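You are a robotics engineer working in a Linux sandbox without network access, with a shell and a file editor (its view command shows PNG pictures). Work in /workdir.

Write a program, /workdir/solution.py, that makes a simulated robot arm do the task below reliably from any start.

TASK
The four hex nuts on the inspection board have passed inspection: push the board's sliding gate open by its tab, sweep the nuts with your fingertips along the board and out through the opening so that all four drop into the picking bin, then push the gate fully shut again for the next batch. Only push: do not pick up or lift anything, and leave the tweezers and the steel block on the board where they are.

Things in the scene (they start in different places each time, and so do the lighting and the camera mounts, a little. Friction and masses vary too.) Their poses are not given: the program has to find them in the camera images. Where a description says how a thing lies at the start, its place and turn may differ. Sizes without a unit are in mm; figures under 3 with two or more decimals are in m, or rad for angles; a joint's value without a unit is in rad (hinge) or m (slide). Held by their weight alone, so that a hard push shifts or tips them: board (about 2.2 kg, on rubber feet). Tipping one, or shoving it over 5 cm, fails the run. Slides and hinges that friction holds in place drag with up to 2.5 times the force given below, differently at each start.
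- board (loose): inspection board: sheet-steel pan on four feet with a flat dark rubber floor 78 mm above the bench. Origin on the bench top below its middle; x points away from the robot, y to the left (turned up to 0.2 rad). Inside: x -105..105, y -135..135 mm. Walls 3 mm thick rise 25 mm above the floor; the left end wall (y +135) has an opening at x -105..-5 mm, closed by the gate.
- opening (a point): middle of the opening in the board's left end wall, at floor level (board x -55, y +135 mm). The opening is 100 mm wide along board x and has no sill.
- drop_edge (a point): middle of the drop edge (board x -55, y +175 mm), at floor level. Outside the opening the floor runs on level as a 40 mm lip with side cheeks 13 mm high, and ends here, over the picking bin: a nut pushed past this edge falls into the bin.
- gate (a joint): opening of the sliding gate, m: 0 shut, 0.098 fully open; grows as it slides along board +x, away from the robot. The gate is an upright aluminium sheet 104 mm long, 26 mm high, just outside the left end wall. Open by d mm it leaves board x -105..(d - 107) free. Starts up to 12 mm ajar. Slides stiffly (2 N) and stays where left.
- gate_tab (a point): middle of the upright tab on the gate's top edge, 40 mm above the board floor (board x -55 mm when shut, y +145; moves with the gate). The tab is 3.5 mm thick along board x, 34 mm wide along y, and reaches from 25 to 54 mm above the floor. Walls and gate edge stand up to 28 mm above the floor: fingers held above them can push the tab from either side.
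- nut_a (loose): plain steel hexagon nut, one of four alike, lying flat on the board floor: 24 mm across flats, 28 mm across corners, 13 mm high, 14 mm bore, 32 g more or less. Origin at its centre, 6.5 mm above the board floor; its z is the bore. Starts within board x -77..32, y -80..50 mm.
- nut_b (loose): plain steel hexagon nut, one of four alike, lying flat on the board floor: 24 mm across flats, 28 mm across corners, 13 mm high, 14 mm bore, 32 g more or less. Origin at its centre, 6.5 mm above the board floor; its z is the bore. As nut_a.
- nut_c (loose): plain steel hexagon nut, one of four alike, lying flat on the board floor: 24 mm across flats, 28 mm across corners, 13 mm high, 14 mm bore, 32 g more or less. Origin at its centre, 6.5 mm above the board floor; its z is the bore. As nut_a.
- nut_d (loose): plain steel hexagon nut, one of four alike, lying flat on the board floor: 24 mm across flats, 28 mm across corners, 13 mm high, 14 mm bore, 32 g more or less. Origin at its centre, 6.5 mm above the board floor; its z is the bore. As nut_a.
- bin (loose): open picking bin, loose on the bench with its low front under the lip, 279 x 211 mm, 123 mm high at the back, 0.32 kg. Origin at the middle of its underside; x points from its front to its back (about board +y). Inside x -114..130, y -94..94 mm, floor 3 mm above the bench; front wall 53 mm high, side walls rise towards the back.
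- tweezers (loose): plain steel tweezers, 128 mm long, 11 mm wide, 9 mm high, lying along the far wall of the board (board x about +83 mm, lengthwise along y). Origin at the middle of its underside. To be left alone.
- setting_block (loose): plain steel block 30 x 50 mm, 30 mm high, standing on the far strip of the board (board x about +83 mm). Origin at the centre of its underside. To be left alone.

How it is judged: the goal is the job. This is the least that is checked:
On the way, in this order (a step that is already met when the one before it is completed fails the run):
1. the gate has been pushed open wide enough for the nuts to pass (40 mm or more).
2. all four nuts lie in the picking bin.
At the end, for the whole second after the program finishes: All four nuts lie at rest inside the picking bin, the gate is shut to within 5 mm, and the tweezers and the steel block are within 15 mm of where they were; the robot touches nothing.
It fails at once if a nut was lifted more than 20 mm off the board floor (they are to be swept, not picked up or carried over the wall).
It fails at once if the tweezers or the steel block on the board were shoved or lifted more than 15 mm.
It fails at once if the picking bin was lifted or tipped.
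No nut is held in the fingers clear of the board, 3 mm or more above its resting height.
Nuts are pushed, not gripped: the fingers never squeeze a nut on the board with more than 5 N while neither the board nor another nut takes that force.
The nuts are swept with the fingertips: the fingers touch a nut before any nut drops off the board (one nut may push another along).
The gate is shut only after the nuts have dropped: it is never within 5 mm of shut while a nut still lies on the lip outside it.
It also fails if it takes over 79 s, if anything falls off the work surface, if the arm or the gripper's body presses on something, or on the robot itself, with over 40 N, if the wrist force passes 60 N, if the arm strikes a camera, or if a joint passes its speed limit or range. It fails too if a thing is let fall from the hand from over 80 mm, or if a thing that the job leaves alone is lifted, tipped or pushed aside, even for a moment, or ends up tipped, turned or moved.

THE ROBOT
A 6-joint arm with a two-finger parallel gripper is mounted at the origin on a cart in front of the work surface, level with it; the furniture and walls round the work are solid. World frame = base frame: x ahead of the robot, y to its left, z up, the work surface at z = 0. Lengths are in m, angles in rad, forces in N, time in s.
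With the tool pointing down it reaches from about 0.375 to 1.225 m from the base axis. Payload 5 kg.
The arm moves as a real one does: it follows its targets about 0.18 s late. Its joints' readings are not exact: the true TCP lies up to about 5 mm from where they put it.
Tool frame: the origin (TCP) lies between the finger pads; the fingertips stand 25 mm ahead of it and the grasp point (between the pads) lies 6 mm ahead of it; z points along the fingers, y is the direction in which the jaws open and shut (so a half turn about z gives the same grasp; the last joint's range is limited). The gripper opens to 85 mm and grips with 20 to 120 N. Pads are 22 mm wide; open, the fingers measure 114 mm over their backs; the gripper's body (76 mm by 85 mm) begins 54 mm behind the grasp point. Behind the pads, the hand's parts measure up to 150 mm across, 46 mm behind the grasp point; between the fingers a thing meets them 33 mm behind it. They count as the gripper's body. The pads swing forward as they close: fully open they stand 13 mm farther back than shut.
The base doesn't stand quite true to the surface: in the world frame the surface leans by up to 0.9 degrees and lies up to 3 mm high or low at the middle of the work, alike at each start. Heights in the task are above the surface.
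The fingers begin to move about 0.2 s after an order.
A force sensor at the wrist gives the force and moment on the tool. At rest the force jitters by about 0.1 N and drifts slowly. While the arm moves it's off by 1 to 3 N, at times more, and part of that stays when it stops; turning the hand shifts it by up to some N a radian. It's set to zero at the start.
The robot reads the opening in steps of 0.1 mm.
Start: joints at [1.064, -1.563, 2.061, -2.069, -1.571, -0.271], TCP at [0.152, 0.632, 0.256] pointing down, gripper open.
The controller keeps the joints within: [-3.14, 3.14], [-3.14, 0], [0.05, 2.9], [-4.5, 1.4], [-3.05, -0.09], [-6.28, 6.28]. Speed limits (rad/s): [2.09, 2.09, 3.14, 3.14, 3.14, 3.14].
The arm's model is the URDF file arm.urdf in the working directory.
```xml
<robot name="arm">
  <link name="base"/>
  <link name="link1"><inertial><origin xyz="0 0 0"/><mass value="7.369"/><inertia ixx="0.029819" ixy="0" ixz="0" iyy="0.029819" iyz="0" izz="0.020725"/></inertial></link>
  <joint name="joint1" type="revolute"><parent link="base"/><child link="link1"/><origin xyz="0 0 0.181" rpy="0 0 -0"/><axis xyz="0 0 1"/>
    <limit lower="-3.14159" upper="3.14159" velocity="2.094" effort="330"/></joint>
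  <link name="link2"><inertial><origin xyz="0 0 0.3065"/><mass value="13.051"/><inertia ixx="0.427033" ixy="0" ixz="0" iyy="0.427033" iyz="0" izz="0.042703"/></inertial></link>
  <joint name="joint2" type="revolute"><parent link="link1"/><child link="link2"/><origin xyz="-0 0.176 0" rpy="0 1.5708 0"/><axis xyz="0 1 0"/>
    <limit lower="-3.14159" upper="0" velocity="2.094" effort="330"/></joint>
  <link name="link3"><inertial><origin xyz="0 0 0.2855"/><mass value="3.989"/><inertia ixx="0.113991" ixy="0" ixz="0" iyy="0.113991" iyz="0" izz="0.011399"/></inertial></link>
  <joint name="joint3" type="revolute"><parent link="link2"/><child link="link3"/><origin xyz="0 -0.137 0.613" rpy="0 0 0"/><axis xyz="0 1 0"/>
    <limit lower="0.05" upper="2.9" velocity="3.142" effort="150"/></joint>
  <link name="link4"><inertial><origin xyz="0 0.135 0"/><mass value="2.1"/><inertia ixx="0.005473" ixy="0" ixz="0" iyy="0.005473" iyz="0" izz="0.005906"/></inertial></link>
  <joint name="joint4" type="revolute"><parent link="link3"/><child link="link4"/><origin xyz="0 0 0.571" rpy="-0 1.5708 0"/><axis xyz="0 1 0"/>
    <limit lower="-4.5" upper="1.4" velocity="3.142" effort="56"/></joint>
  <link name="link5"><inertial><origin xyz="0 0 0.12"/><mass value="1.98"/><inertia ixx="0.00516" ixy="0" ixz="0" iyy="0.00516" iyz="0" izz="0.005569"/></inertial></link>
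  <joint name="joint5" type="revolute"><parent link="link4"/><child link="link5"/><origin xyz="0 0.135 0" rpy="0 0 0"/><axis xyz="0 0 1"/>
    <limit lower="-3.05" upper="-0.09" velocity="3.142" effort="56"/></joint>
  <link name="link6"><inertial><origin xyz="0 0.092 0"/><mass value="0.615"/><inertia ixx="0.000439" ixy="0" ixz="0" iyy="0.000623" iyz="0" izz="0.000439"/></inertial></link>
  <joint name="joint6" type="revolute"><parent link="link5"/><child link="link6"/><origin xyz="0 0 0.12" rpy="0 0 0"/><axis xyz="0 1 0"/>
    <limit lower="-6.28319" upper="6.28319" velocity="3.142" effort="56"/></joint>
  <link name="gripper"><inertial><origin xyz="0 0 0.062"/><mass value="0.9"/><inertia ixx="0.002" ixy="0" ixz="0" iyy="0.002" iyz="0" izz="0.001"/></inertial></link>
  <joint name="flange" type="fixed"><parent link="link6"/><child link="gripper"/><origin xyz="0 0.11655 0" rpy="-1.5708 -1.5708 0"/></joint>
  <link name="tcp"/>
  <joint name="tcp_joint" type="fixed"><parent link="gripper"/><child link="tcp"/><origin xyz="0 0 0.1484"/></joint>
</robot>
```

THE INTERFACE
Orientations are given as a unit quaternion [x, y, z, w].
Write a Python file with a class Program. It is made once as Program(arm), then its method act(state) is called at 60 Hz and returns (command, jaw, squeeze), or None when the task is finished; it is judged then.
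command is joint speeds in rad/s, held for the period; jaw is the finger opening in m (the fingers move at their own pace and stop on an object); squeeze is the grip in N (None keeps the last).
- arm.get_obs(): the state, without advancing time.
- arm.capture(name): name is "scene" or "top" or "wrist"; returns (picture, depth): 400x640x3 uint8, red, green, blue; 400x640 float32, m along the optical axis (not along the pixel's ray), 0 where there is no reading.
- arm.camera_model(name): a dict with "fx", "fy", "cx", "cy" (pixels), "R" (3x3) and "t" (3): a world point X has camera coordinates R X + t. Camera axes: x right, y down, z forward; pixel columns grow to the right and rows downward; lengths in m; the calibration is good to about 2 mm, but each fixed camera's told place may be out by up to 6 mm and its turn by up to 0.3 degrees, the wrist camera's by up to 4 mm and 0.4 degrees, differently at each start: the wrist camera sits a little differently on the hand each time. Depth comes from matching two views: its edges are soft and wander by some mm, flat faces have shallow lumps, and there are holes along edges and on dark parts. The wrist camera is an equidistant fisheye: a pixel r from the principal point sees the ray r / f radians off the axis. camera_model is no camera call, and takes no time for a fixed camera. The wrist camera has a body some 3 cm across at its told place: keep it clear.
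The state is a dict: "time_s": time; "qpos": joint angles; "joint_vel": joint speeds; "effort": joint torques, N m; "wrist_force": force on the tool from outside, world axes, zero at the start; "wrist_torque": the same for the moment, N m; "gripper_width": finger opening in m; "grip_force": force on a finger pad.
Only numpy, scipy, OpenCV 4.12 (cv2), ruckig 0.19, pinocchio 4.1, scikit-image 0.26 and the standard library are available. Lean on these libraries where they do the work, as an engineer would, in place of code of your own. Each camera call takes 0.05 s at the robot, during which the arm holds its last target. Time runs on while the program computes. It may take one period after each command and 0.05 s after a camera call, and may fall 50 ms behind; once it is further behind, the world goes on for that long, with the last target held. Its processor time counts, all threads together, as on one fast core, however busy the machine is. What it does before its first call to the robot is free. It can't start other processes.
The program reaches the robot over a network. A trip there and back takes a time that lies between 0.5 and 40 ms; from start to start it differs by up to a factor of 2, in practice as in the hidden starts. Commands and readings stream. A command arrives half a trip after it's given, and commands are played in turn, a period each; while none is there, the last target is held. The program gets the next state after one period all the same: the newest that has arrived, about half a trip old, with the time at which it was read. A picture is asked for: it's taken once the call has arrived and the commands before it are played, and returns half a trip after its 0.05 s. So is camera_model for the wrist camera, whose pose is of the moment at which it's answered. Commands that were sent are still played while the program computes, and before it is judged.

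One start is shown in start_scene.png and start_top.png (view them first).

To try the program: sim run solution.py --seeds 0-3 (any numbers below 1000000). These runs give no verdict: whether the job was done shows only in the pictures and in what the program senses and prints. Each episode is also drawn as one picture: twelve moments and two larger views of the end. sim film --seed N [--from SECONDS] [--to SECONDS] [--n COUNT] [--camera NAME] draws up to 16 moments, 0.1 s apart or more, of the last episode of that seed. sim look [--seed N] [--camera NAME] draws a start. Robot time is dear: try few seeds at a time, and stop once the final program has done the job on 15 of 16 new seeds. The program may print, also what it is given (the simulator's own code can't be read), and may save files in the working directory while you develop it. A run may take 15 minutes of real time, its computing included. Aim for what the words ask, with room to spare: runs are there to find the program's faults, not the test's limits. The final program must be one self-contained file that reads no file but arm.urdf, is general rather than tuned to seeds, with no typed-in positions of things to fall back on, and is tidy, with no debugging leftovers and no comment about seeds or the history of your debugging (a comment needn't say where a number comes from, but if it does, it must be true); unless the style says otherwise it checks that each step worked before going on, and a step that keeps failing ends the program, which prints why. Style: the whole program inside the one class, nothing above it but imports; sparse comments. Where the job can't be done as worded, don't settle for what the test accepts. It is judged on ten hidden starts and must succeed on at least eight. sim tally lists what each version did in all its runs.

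View /workdir/start_scene.png

View /workdir/start_top.png

```bash
cd /workdir; ls -la; sim --help; sim run --help; sim look --help; nproc; python3 --version
```

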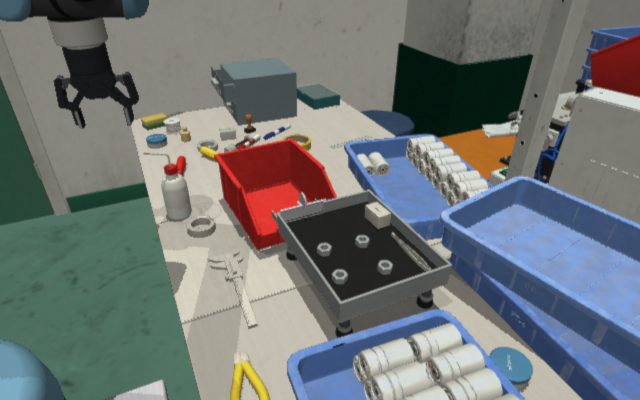

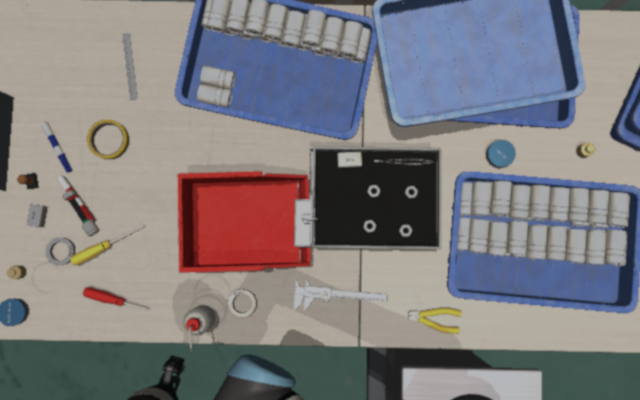

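```text
total 596
drwxr-xr-x  3 agent agent   4096 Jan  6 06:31 .
drwxr-xr-x 23 root  root    4096 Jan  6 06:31 ..
-rw-r--r--  1 agent agent   2861 Jan  1  1970 arm.urdf
drwxr-xr-x  2 agent agent   4096 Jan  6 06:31 pics
-rw-r--r--  1 agent agent 320685 Jan  1  1970 start_scene.png
-rw-r--r--  1 agent agent 266969 Jan  1  1970 start_top.png
usage: sim [-h] {run,look,film,tally} ...

positional arguments:
  {run,look,film,tally}

options:
  -h, --help            show this help message and exit
usage: sim run [-h] [--seeds SEEDS] [--film] program

positional arguments:
  program

options:
  -h, --help     show this help message and exit
  --seeds SEEDS
  --film
usage: sim look [-h] [--seed SEED] [--camera CAMERA]

options:
  -h, --help       show this help message and exit
  --seed SEED
  --camera CAMERA
4
Python 3.13.15
```

```bash
cd /workdir; mkdir -p dev data; cat > dev/cap.py <<'E'
import numpy as np, pickle, time, os
class Program:
    def __init__(s, arm):
        d={}
        for n in ("top","scene","wrist"):
            d[n]=[arm.capture(n) for _ in range(2)]
            d[n+"_m"]=arm.camera_model(n)
        d["obs"]=arm.get_obs()
        k=len(os.listdir("/workdir/data"))
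        pickle.dump(d,open(f"/workdir/data/c{k}_{os.getpid()}.pkl","wb"))
        print(k,{k:v for k,v in d.items() if k.endswith("_m") or k=="obs"})
    def act(s,st): return None
E
sim run dev/cap.py --seeds 0-5; ls data pics
```

```text
seed 0: ran (1.61 s)
  peaks (forces smoothed over 0.04 s; joint_speed as a share of its limit): {'wrist_N': 0.02, 'joint_speed': 0.0}
  printed:
    1 {'top_m': {'fx': 614.6063067702121, 'fy': 614.6063067702121, 'cx': 317.09242030462457, 'cy': 204.9639871971974, 'R': array([[ 2.69810491e-03, -9.99996285e-01,  3.86576089e-04],
           [-9.99101911e-01, -2.71203819e-03, -4.22849357e-02],
           [ 4.22858271e-02, -2.72139717e-04, -9.99105517e-01]]), 't': array([0.3774356 , 0.53360917, 1.39145407])}, 'scene_m': {'fx': 433.84026647880455, 'fy': 433.84026647880455, 'cx': 315.56478314349175, 'cy': 209.20873138829052, 'R': array([[ 0.9049142 , -0.42418603, -0.03459061],
           [-0.25371681, -0.47242303, -0.84406413],
           [ 0.34169881,  0.77258184, -0.53512543]]), 't': array([-0.30339515,  0.37653967,  0.48721645])}, 'wrist_m': {'fx': 364.43918263024796, 'fy': 364.43918263024796, 'cx': 327.26457106659666, 'cy': 197.68820504420415, 'R': array([[ 9.72376191e-01, -2.33418629e-01,  5.36143433e-04],
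           [-2.23300120e-01, -9.29550597e-01,  2.93381567e-01],
           [-6.79823507e-02, -2.85396972e-01, -9.55995276e-01]]), 't': array([-0.02287078,  0.58225119,  0.56946919])}, 'obs': {'time_s': 0.3083, 'qpos': array([ 1.06401605, -1.5632897 ,  2.06122212, -2.06878373, -1.57080954,
           -0.27098649]), 'joint_vel': array([ 6.10330631e-04,  2.04591773e-03, -1.34754441e-03, -1.14732240e-03,
           -3.95834521e-05,  1.54307484e-03]), 'effort': array([-3.94756633e-01, -4.20442690e+01, -4.13731264e+01, -4.09585627e+00,
           -2.18623070e-02,  1.57813004e-02]), 'wrist_force': array([ 0.07099875, -0.06901548, -0.04602756]), 'wrist_torque': array([-0.00501099,  0.00370965,  0.00156611]), 'grip_force': 0.0, 'gripper_width': 0.085392}}
seed 1: ran (1.61 s)
  peaks (forces smoothed over 0.04 s; joint_speed as a share of its limit): {'wrist_N': 0.02, 'joint_speed': 0.0}
  printed:
    2 {'top_m': {'fx': 614.6063067702121, 'fy': 614.6063067702121, 'cx': 317.09242030462457, 'cy': 204.9639871971974, 'R': array([[-0.01927485, -0.99980094,  0.00515384],
           [-0.9996574 ,  0.01918027, -0.01781038],
           [ 0.01770798, -0.00549536, -0.9998281 ]]), 't': array([0.3703607 , 0.49086421, 1.40154144])}, 'scene_m': {'fx': 433.84026647880455, 'fy': 433.84026647880455, 'cx': 315.56478314349175, 'cy': 209.20873138829052, 'R': array([[ 0.9028126 , -0.42993828, -0.00908159],
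           [-0.23716734, -0.48018119, -0.84449848],
           [ 0.35872142,  0.76457773, -0.53548095]]), 't': array([-0.32603021,  0.38571493,  0.4628471 ])}, 'wrist_m': {'fx': 364.43918263024796, 'fy': 364.43918263024796, 'cx': 327.26457106659666, 'cy': 197.68820504420415, 'R': array([[ 9.72376191e-01, -2.33418629e-01,  5.36143433e-04],
           [-2.23300120e-01, -9.29550597e-01,  2.93381567e-01],
           [-6.79823507e-02, -2.85396972e-01, -9.55995276e-01]]), 't': array([-0.02286913,  0.58225191,  0.56946704])}, 'obs': {'time_s': 0.3083, 'qpos': array([ 1.06401642, -1.56329538,  2.06119871, -2.06879096, -1.57078882,
           -0.2710073 ]), 'joint_vel': array([ 6.65233778e-04, -8.81762679e-04,  1.24415428e-05, -7.92901582e-04,
           -3.34526555e-04, -3.29798573e-04]), 'effort': array([-3.85575735e-01, -4.20425526e+01, -4.13674475e+01, -4.11098669e+00,
           -1.70961199e-02, -3.49441813e-03]), 'wrist_force': array([ 0.03310065,  0.13866909, -0.04905966]), 'wrist_torque': array([0.00588615, 0.00194402, 0.00175164]), 'grip_force': 0.0, 'gripper_width': 0.085392}}
seed 2: ran (1.61 s)
  peaks (forces smoothed over 0.04 s; joint_speed as a share of its limit): {'wrist_N': 0.02, 'joint_speed': 0.0}
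  printed:
    3 {'top_m': {'fx': 614.6063067702121, 'fy': 614.6063067702121, 'cx': 317.09242030462457, 'cy': 204.9639871971974, 'R': array([[-0.02947222, -0.99955251, -0.00511476],
           [-0.99876205,  0.02965327, -0.03993816],
           [ 0.04007196,  0.00393136, -0.99918906]]), 't': array([0.38175115, 0.50562023, 1.41609732])}, 'scene_m': {'fx': 433.84026647880455, 'fy': 433.84026647880455, 'cx': 315.56478314349175, 'cy': 209.20873138829052, 'R': array([[ 0.90778942, -0.41941861, -0.00253171],
           [-0.23034655, -0.49349943, -0.83868873],
           [ 0.35051226,  0.76193592, -0.54460519]]), 't': array([-0.31656163,  0.36785313,  0.49386937])}, 'wrist_m': {'fx': 364.43918263024796, 'fy': 364.43918263024796, 'cx': 327.26457106659666, 'cy': 197.68820504420415, 'R': array([[ 9.72376191e-01, -2.33418629e-01,  5.36143433e-04],
           [-2.23300120e-01, -9.29550597e-01,  2.93381567e-01],
           [-6.79823507e-02, -2.85396972e-01, -9.55995276e-01]]), 't': array([-0.02287294,  0.58225324,  0.56946751])}, 'obs': {'time_s': 0.3083, 'qpos': array([ 1.06400341, -1.56330461,  2.06119247, -2.06880474, -1.57080668,
           -0.27100244]), 'joint_vel': array([-9.59961321e-04,  6.88885190e-05, -4.58174407e-04,  1.27141611e-03,
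           -5.47282371e-04, -1.59657165e-03]), 'effort': array([-3.85573636e-01, -4.20126907e+01, -4.13847455e+01, -4.13772359e+00,
           -6.66120026e-04,  1.58194190e-02]), 'wrist_force': array([ 0.04098064,  0.07701397, -0.11707177]), 'wrist_torque': array([ 0.00324219,  0.00211623, -0.00726746]), 'grip_force': 0.0, 'gripper_width': 0.085392}}
seed 3: ran (1.61 s)
  peaks (forces smoothed over 0.04 s; joint_speed as a share of its limit): {'wrist_N': 0.02, 'joint_speed': 0.0}
  printed:
    0 {'top_m': {'fx': 614.6063067702121, 'fy': 614.6063067702121, 'cx': 317.09242030462457, 'cy': 204.9639871971974, 'R': array([[-0.01254848, -0.99991387, -0.00384499],
           [-0.99959268,  0.01264284, -0.02558561],
           [ 0.02563202,  0.00352236, -0.99966524]]), 't': array([0.37203049, 0.50659597, 1.41798282])}, 'scene_m': {'fx': 433.84026647880455, 'fy': 433.84026647880455, 'cx': 315.56478314349175, 'cy': 209.20873138829052, 'R': array([[ 0.91992267, -0.39178308,  0.01575735],
           [-0.19687784, -0.49628454, -0.8455417 ],
           [ 0.33908906,  0.77473071, -0.53367681]]), 't': array([-0.3247814 ,  0.37546842,  0.48398349])}, 'wrist_m': {'fx': 364.43918263024796, 'fy': 364.43918263024796, 'cx': 327.26457106659666, 'cy': 197.68820504420415, 'R': array([[ 9.72376191e-01, -2.33418629e-01,  5.36143433e-04],
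           [-2.23300120e-01, -9.29550597e-01,  2.93381567e-01],
           [-6.79823507e-02, -2.85396972e-01, -9.55995276e-01]]), 't': array([-0.02287178,  0.58225259,  0.56946774])}, 'obs': {'time_s': 0.3083, 'qpos': array([ 1.06399739, -1.56329098,  2.06120839, -2.06881035, -1.57079403,
           -0.27100945]), 'joint_vel': array([ 0.00218452, -0.00043714, -0.00030312, -0.00075135,  0.00103892,
           -0.0008188 ]), 'effort': array([-3.71317668e-01, -4.20379765e+01, -4.13750784e+01, -4.08400666e+00,
            3.16767833e-03,  2.57959835e-03]), 'wrist_force': array([0.08299481, 0.11199887, 0.05155161]), 'wrist_torque': array([1.16468377e-02, 6.58077318e-05, 5.14439773e-03]), 'grip_force': 0.0, 'gripper_width': 0.085392}}
seed 4: ran (1.61 s)
  peaks (forces smoothed over 0.04 s; joint_speed as a share of its limit): {'wrist_N': 0.02, 'joint_speed': 0.0}
  printed:
    5 {'top_m': {'fx': 614.6063067702121, 'fy': 614.6063067702121, 'cx': 317.09242030462457, 'cy': 204.9639871971974, 'R': array([[-0.03290345, -0.99944068,  0.00597485],
           [-0.99847042,  0.03260457, -0.04465165],
           [ 0.04443187, -0.0074349 , -0.99898475]]), 't': array([0.37382127, 0.52521848, 1.38490187])}, 'scene_m': {'fx': 433.84026647880455, 'fy': 433.84026647880455, 'cx': 315.56478314349175, 'cy': 209.20873138829052, 'R': array([[ 0.90534746, -0.42465205, -0.00407497],
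           [-0.24377576, -0.51181875, -0.82378088],
           [ 0.3477346 ,  0.74680131, -0.56689369]]), 't': array([-0.32192096,  0.3842488 ,  0.48878461])}, 'wrist_m': {'fx': 364.43918263024796, 'fy': 364.43918263024796, 'cx': 327.26457106659666, 'cy': 197.68820504420415, 'R': array([[ 9.72376191e-01, -2.33418629e-01,  5.36143433e-04],
           [-2.23300120e-01, -9.29550597e-01,  2.93381567e-01],
           [-6.79823507e-02, -2.85396972e-01, -9.55995276e-01]]), 't': array([-0.02286696,  0.58225137,  0.56946646])}, 'obs': {'time_s': 0.3083, 'qpos': array([ 1.06399038, -1.56329374,  2.06120994, -2.06878771, -1.57081535,
           -0.27098457]), 'joint_vel': array([-4.14035111e-05, -1.13923562e-03, -5.68328160e-04,  1.05113200e-04,
           -1.35275078e-03,  8.11429374e-04]), 'effort': array([-3.90852391e-01, -4.20426924e+01, -4.14044550e+01, -4.09937022e+00,
           -1.74124865e-02,  1.53002634e-02]), 'wrist_force': array([-0.00182515, -0.08078875, -0.10047907]), 'wrist_torque': array([-0.00036063,  0.00092131,  0.01213958]), 'grip_force': 0.0, 'gripper_width': 0.085392}}
seed 5: ran (1.61 s)
  peaks (forces smoothed over 0.04 s; joint_speed as a share of its limit): {'wrist_N': 0.02, 'joint_speed': 0.0}
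  printed:
    4 {'top_m': {'fx': 614.6063067702121, 'fy': 614.6063067702121, 'cx': 317.09242030462457, 'cy': 204.9639871971974, 'R': array([[-0.01986841, -0.99980101,  0.00178358],
           [-0.99852178,  0.01975266, -0.05063677],
           [ 0.05059147, -0.00278701, -0.99871554]]), 't': array([0.37324288, 0.51456678, 1.4113313 ])}, 'scene_m': {'fx': 433.84026647880455, 'fy': 433.84026647880455, 'cx': 315.56478314349175, 'cy': 209.20873138829052, 'R': array([[ 0.89394052, -0.44776706, -0.01936479],
           [-0.24664478, -0.45541653, -0.85543097],
           [ 0.37421477,  0.76948063, -0.5175547 ]]), 't': array([-0.31129644,  0.40248748,  0.44637539])}, 'wrist_m': {'fx': 364.43918263024796, 'fy': 364.43918263024796, 'cx': 327.26457106659666, 'cy': 197.68820504420415, 'R': array([[ 9.72376191e-01, -2.33418629e-01,  5.36143433e-04],
           [-2.23300120e-01, -9.29550597e-01,  2.93381567e-01],
           [-6.79823507e-02, -2.85396972e-01, -9.55995276e-01]]), 't': array([-0.02287425,  0.582253  ,  0.56946874])}, 'obs': {'time_s': 0.3083, 'qpos': array([ 1.0639985 , -1.56330558,  2.06121198, -2.06880905, -1.57078931,
           -0.27100618]), 'joint_vel': array([ 0.0022467 , -0.00109396,  0.00052101, -0.00137919, -0.00010504,
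            0.00116041]), 'effort': array([-3.73104062e-01, -4.20504044e+01, -4.13965273e+01, -4.10832324e+00,
           -2.30842672e-02,  1.63199573e-02]), 'wrist_force': array([-0.05423422, -0.05683422, -0.05035552]), 'wrist_torque': array([-0.01012731,  0.0021549 , -0.00201147]), 'grip_force': 0.0, 'gripper_width': 0.085392}}
6 run
data:
c0_916.pkl
c1_912.pkl
c2_914.pkl
c3_917.pkl
c4_953.pkl
c5_950.pkl

pics:
```

```bash
cd /workdir; cat > dev/v.py <<'E'
import pickle,glob,numpy as np,cv2
rows=[];r2=[]
for f in sorted(glob.glob('data/c*.pkl')):
    d=pickle.load(open(f,'rb'));im,dp=d['top'][0];m=d['top_m']
    v,u=np.mgrid[:400,:640]
    P=(np.stack([(u-m['cx'])/m['fx']*dp,(v-m['cy'])/m['fy']*dp,dp],-1)-m['t'])@m['R']
    z=cv2.applyColorMap(np.clip((P[...,2]+.01)/.15*255,0,255).astype('u1'),cv2.COLORMAP_TURBO);z[dp==0]=0
    rows.append(np.hstack([im[...,::-1],z,d['scene'][0][0][...,::-1]]))
cv2.imwrite('pics/a.png',np.vstack(rows[:3]));cv2.imwrite('pics/b.png',np.vstack(rows[3:]))
im,dp=d['wrist'][0]
z=cv2.applyColorMap(np.clip(dp/.6*255,0,255).astype('u1'),cv2.COLORMAP_TURBO);z[dp==0]=0
cv2.imwrite('pics/w.png',np.hstack([im[...,::-1],z]))
E
python3 dev/v.py
```

View /workdir/pics/a.png

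View /workdir/pics/b.png

View /workdir/pics/w.png

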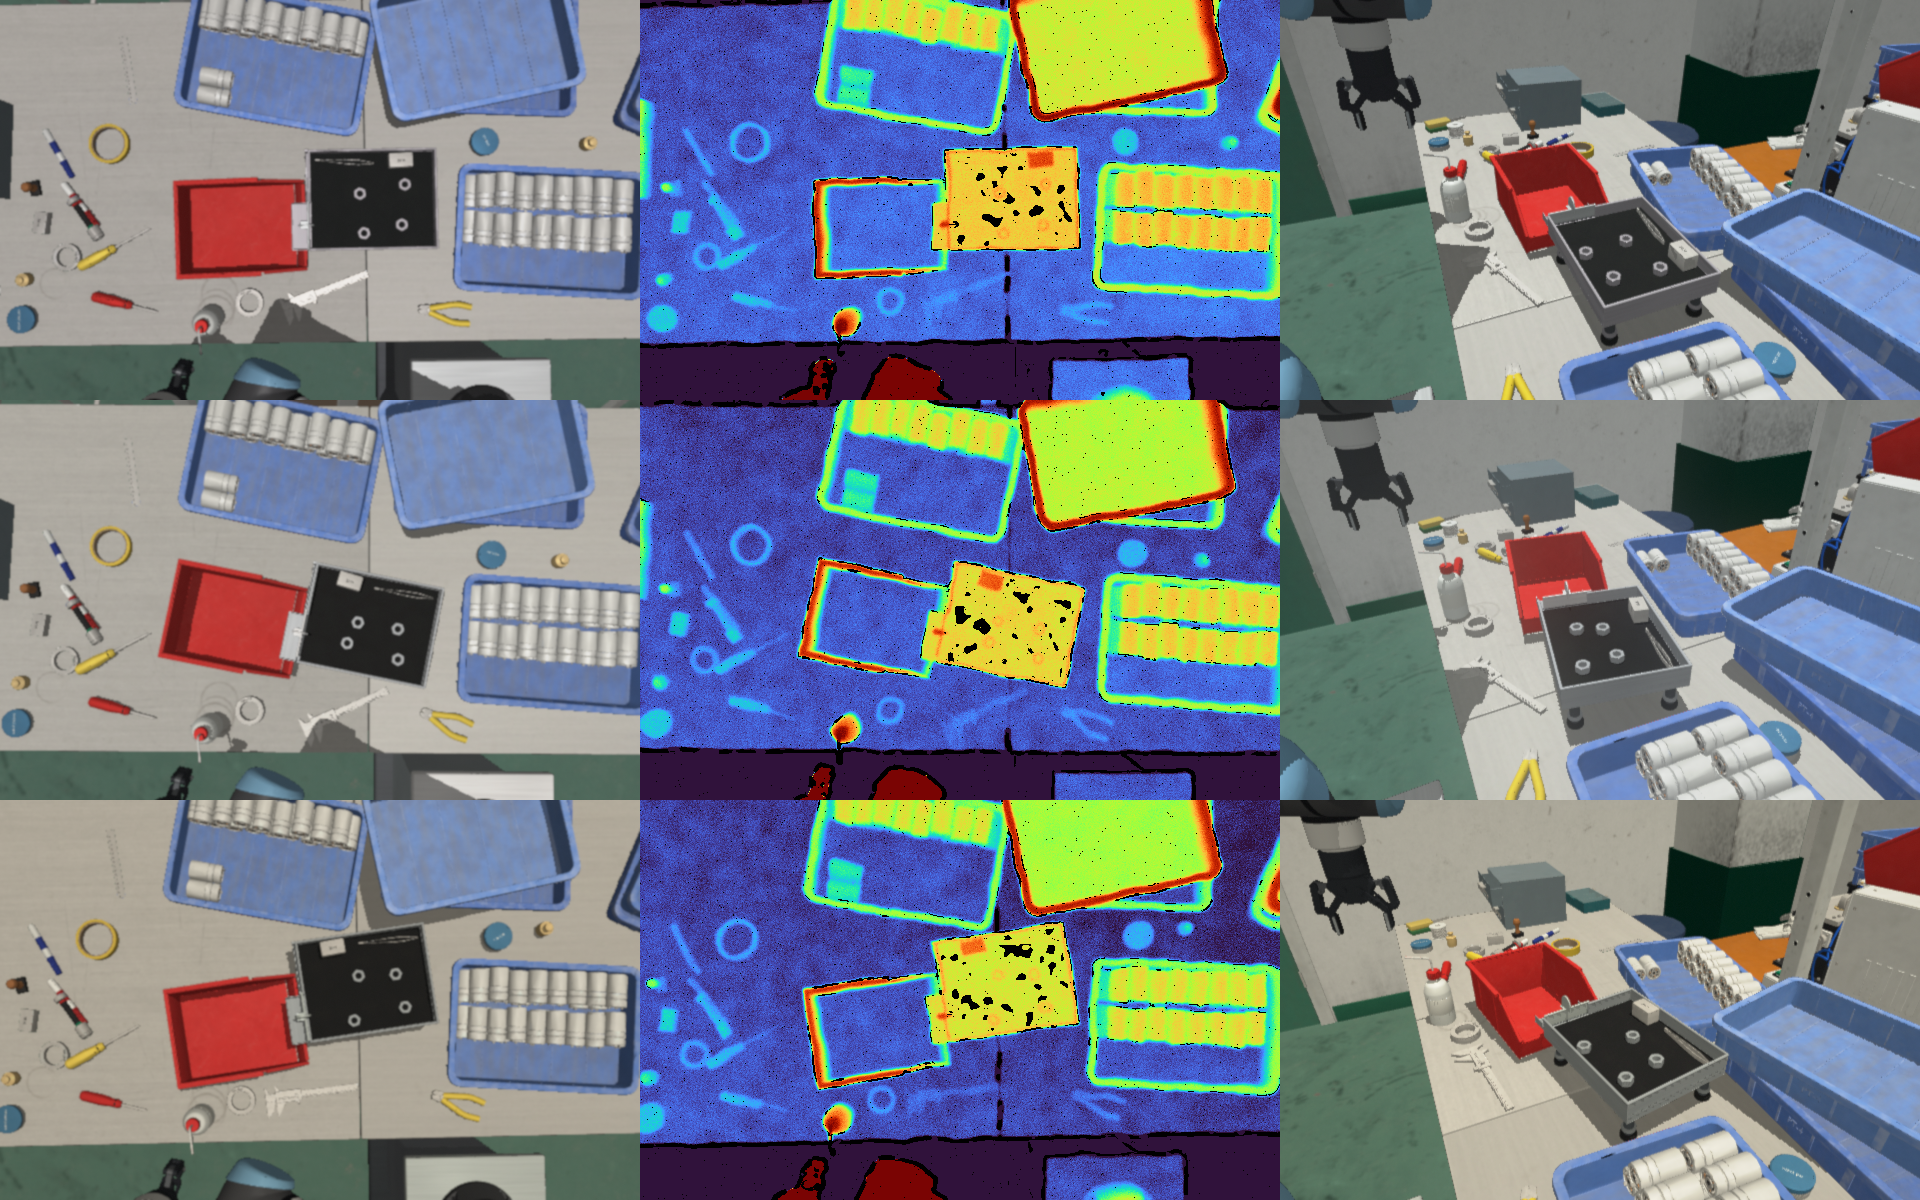

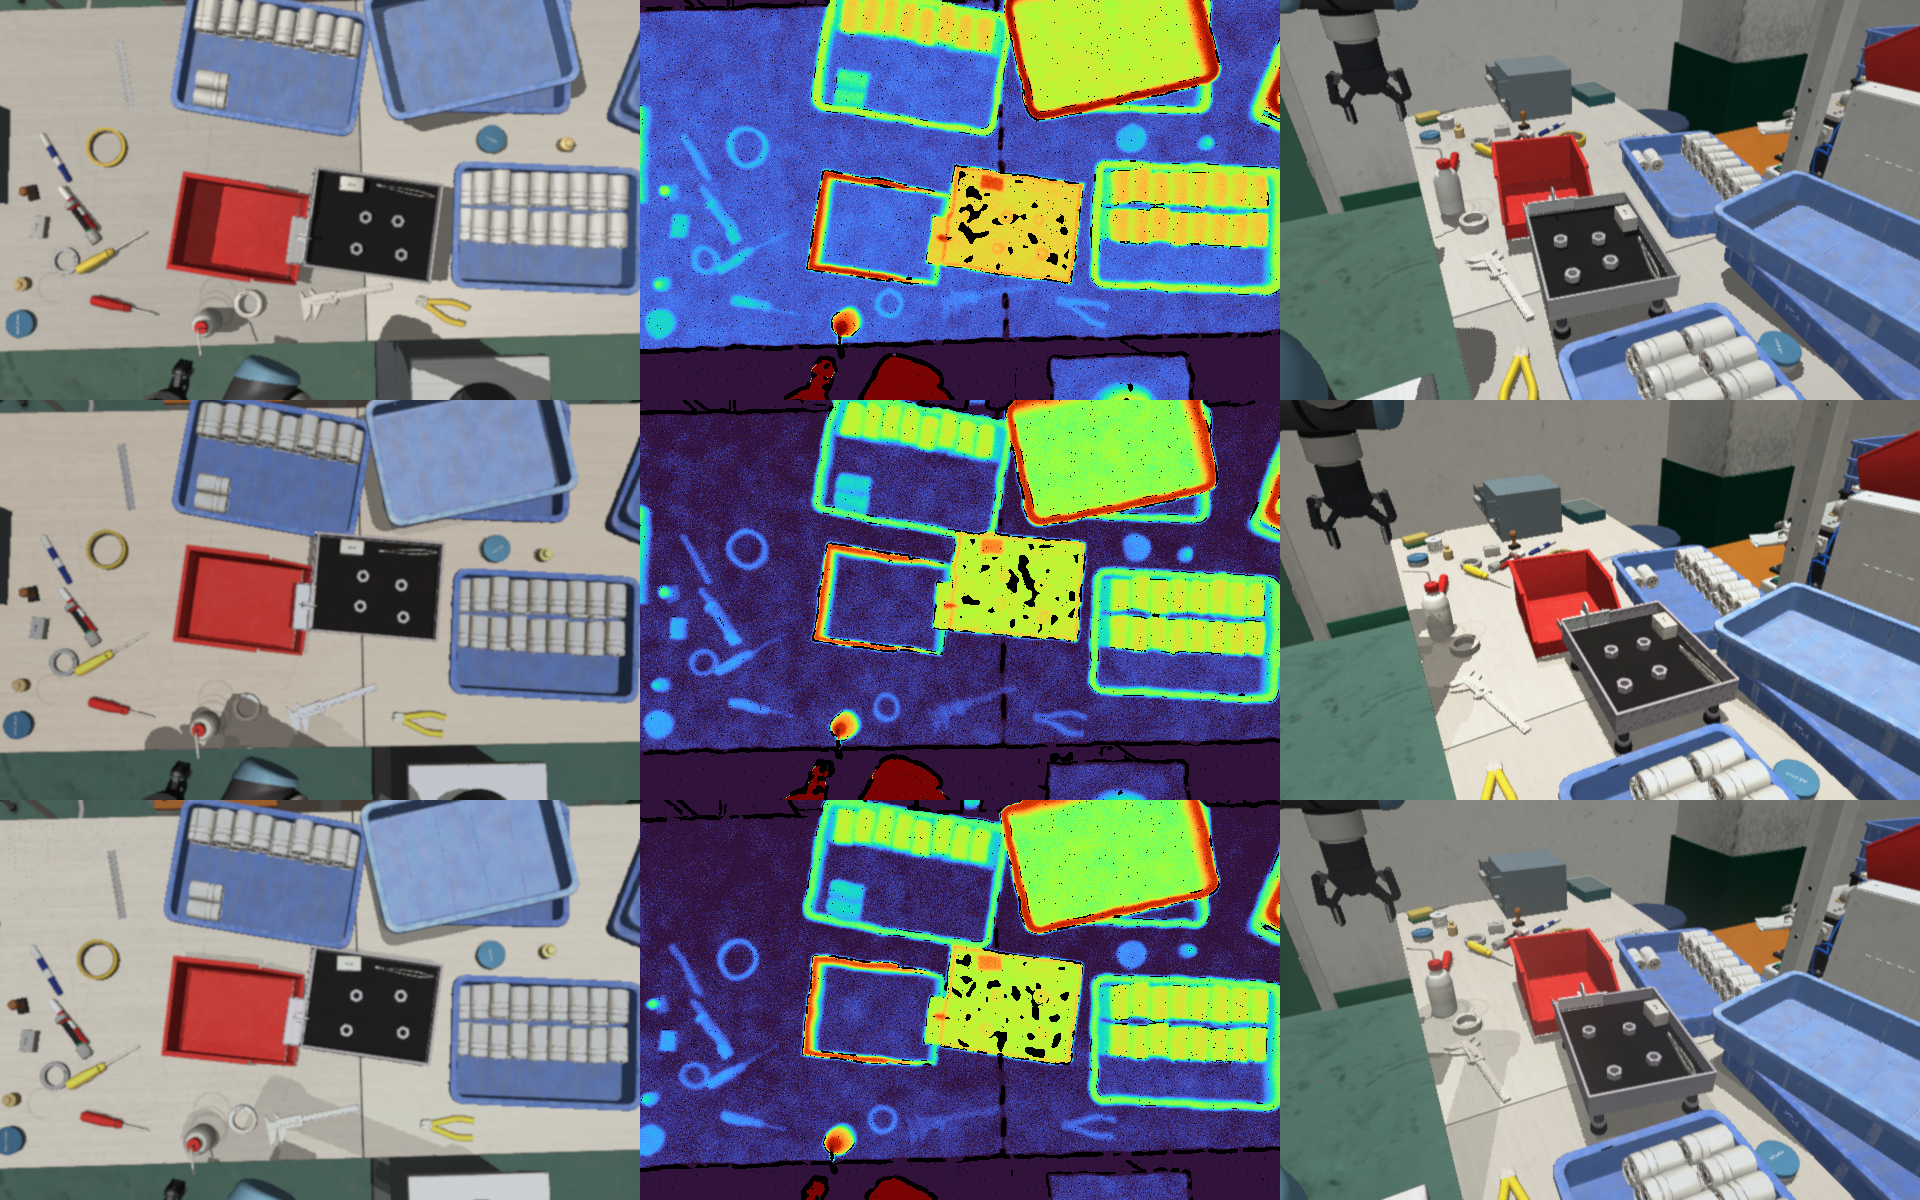

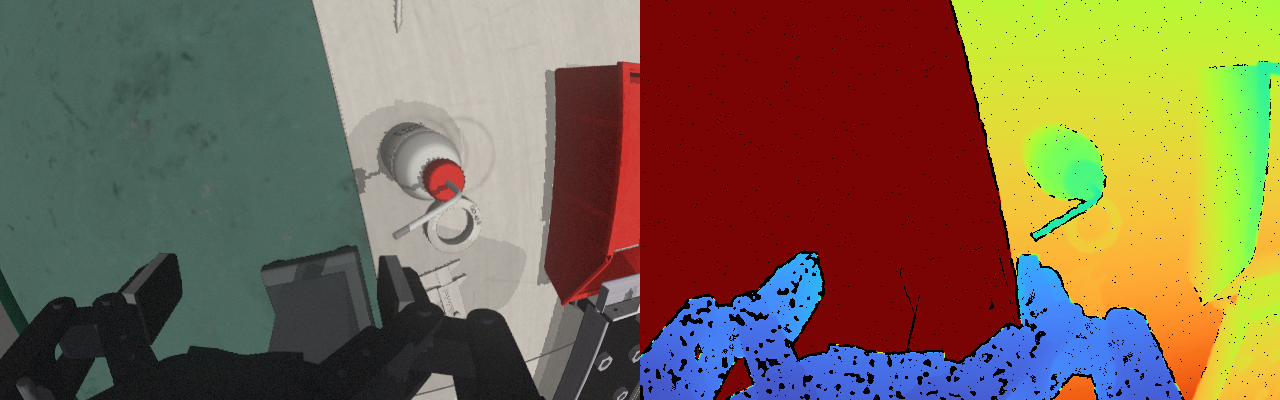

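```bash
cd /workdir; cat > dev/ex.py <<'E'
import numpy as np, pickle, os, cv2, pinocchio as pin
from scipy.spatial.transform import Rotation as Rot
class Program:
    DT=1/60
    def __init__(s, arm):
        s.arm=arm
        s.model=pin.buildModelFromUrdf("arm.urdf"); s.data=s.model.createData(); s.tcp=s.model.getFrameId("tcp")
        s.st=arm.get_obs(); s.q=s.st["qpos"].copy(); s.jaw=.085; s.gen=s.job(); s.log=[]; s.shots={}
    def fk(s,q):
        pin.framesForwardKinematics(s.model,s.data,q); M=s.data.oMf[s.tcp]; return M.translation.copy(),M.rotation.copy()
    def act(s,st):
        s.st=st
        v=next(s.gen,None)
        s.log.append(np.r_[st["time_s"],s.fk(s.q)[0],s.fk(st["qpos"])[0],st["wrist_force"],st["gripper_width"]])
        if v is None:
            pickle.dump((s.shots,np.array(s.log)),open(f"/workdir/data/e_{s.tag}.pkl","wb")); return None
        s.q=s.q+v*s.DT
        return v,s.jaw,20
    def ik(s,p,R):
        q=s.q.copy()
        for _ in range(2):
            p0,R0=s.fk(q)
            J=pin.computeFrameJacobian(s.model,s.data,q,s.tcp,pin.LOCAL_WORLD_ALIGNED)
            q+=np.linalg.solve(J,np.r_[p-p0,pin.log3(R@R0.T)])
        return (q-s.q)/s.DT
    def move(s,p,yaw,T):
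        p0,R0=s.fk(s.q); R=Rot.from_euler("z",yaw).as_matrix()@s.R0; w=pin.log3(R@R0.T); n=int(T*60)
        for i in range(1,n+1):
            u=i/n;u=u**3*(10-15*u+6*u*u)
            yield s.ik(p0+u*(p-p0),pin.exp3(w*u)@R0)
    def wait(s,T):
        for _ in range(int(T*60)): yield np.zeros(6)
    def shot(s,n):
        yield from s.wait(.5)
        s.shots[n]=dict(w=s.arm.capture("wrist"),m=s.arm.camera_model("wrist"),pose=s.fk(s.st["qpos"]),gw=s.st["gripper_width"],sc=s.arm.capture("scene"),scm=s.arm.camera_model("scene"))
    def job(s):
        im,dp=s.arm.capture("top"); m=s.arm.camera_model("top")
        mask=(im.max(2)<55).astype("u1")
        n,lab,stt,_=cv2.connectedComponentsWithStats(cv2.morphologyEx(mask,cv2.MORPH_OPEN,np.ones((3,3))))
        best=None
        for i in range(1,n):
            if stt[i,4]<3000: continue
            v,u=np.nonzero(lab==i); d=np.c_[(u-m["cx"])/m["fx"],(v-m["cy"])/m["fy"],np.ones(len(u))]@m["R"]; c=-m["R"].T@m["t"]
            P=c+d*((.078-c[2])/d[:,2:]); r=cv2.minAreaRect((P[:,:2]*1000).astype("f4"))
            e=np.abs(np.sort(r[1])-[210,270]).sum()
            if best is None or e<best[0]: best=e,r
        r=best[1]; yaw=np.radians((r[2]+45)%90-45); c=np.array(r[0])/1000; print(best,yaw)
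        s.tag=int(c[0]*1000)
        p0,R0=s.fk(s.q); print(R0)
        s.R0=np.array([[0,1,0],[1,0,0],[0,0,-1.]])
        if R0[1,0]<0: s.R0=s.R0@np.diag([-1,-1,1.])
        Rb=Rot.from_euler("z",yaw).as_matrix(); B=lambda x,y,z: np.r_[c,.078]+Rb@np.array([x,y,z])
        s.shots["board"]=(c,yaw)
        yield from s.shot("start")
        s.jaw=.016
        yield from s.move(B(-.03,.02,.27),yaw,2.2); yield from s.shot("high")
        yield from s.move(B(-.03,.02,.20),yaw,.8); yield from s.shot("mid")
        yield from s.move(B(-.055,.11,.12),yaw,1); yield from s.shot("gate")
        yield from s.move(B(-.055,.22,.12),yaw,1); yield from s.shot("bin")
        s.jaw=0
        yield from s.shot("bin0")
        s.jaw=.016
        yield from s.move(B(-.055,.095,.12),yaw,1)
        yield from s.move(B(-.055,.095,.038),yaw,1); yield from s.shot("low")
        f0=s.st["wrist_force"].copy(); p,R=s.fk(s.q)
        for i in range(200):
            p[2]-=.008/60
            yield s.ik(p,R)
            if s.st["wrist_force"][2]-f0[2]>2.5: break
        print("touch",s.fk(s.st["qpos"])[0],p)
        yield from s.move(p+[0,0,.006],yaw,.3)
        yield from s.shot("floor")
        yield from s.move(B(-.055,.095,.15),yaw,1)
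        yield from s.move(B(-.0,.0,.2),yaw+1.57,1.5);yield from s.shot("rot")
E
sim run dev/ex.py --seeds 0-1; ls data pics
```

```text
seed 0: ran (17.56 s, 0.05 s of it while the program computed)
  peaks (forces smoothed over 0.04 s; joint_speed as a share of its limit): {'wrist_N': 27.64, 'joint_speed': 0.67}
  printed:
    (np.float64(8.345169067382812), ((486.5286560058594, 266.0008850097656), (266.1598205566406, 205.49501037597656), 78.62799072265625)) -0.19847900445698943
    [[ 2.33595235e-01  9.72333926e-01  4.29593630e-05]
     [ 9.72333925e-01 -2.33595238e-01  6.38814241e-05]
     [ 7.21491785e-05  2.68484497e-05 -9.99999997e-01]]
    touch [0.45136007 0.36999922 0.10994479] [0.45134039 0.36998062 0.10853333]
seed 1: ran (17.53 s)
  peaks (forces smoothed over 0.04 s; joint_speed as a share of its limit): {'wrist_N': 25.17, 'joint_speed': 0.66}
  printed:
    (np.float64(6.92572021484375), ((544.2520141601562, 254.3050537109375), (205.91305541992188, 267.1612243652344), 7.564892292022705)) 0.13203227805453657
    [[ 2.33618164e-01  9.72328417e-01  4.96706480e-05]
     [ 9.72328414e-01 -2.33618168e-01  8.43156270e-05]
     [ 9.35864459e-05  2.85985204e-05 -9.99999995e-01]]
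    touch [0.47721508 0.34122782 0.10976296] [0.47722406 0.34123752 0.1084    ]
seed 0 drawn, picture: /workdir/pics/film_8_0.png
seed 1 drawn, picture: /workdir/pics/film_8_1.png
2 run
data:
c0_916.pkl
c1_912.pkl
c2_914.pkl
c3_917.pkl
c4_953.pkl
c5_950.pkl
e_486.pkl
e_544.pkl

pics:
a.png
b.png
film_8_0.png
film_8_1.png
w.png
```

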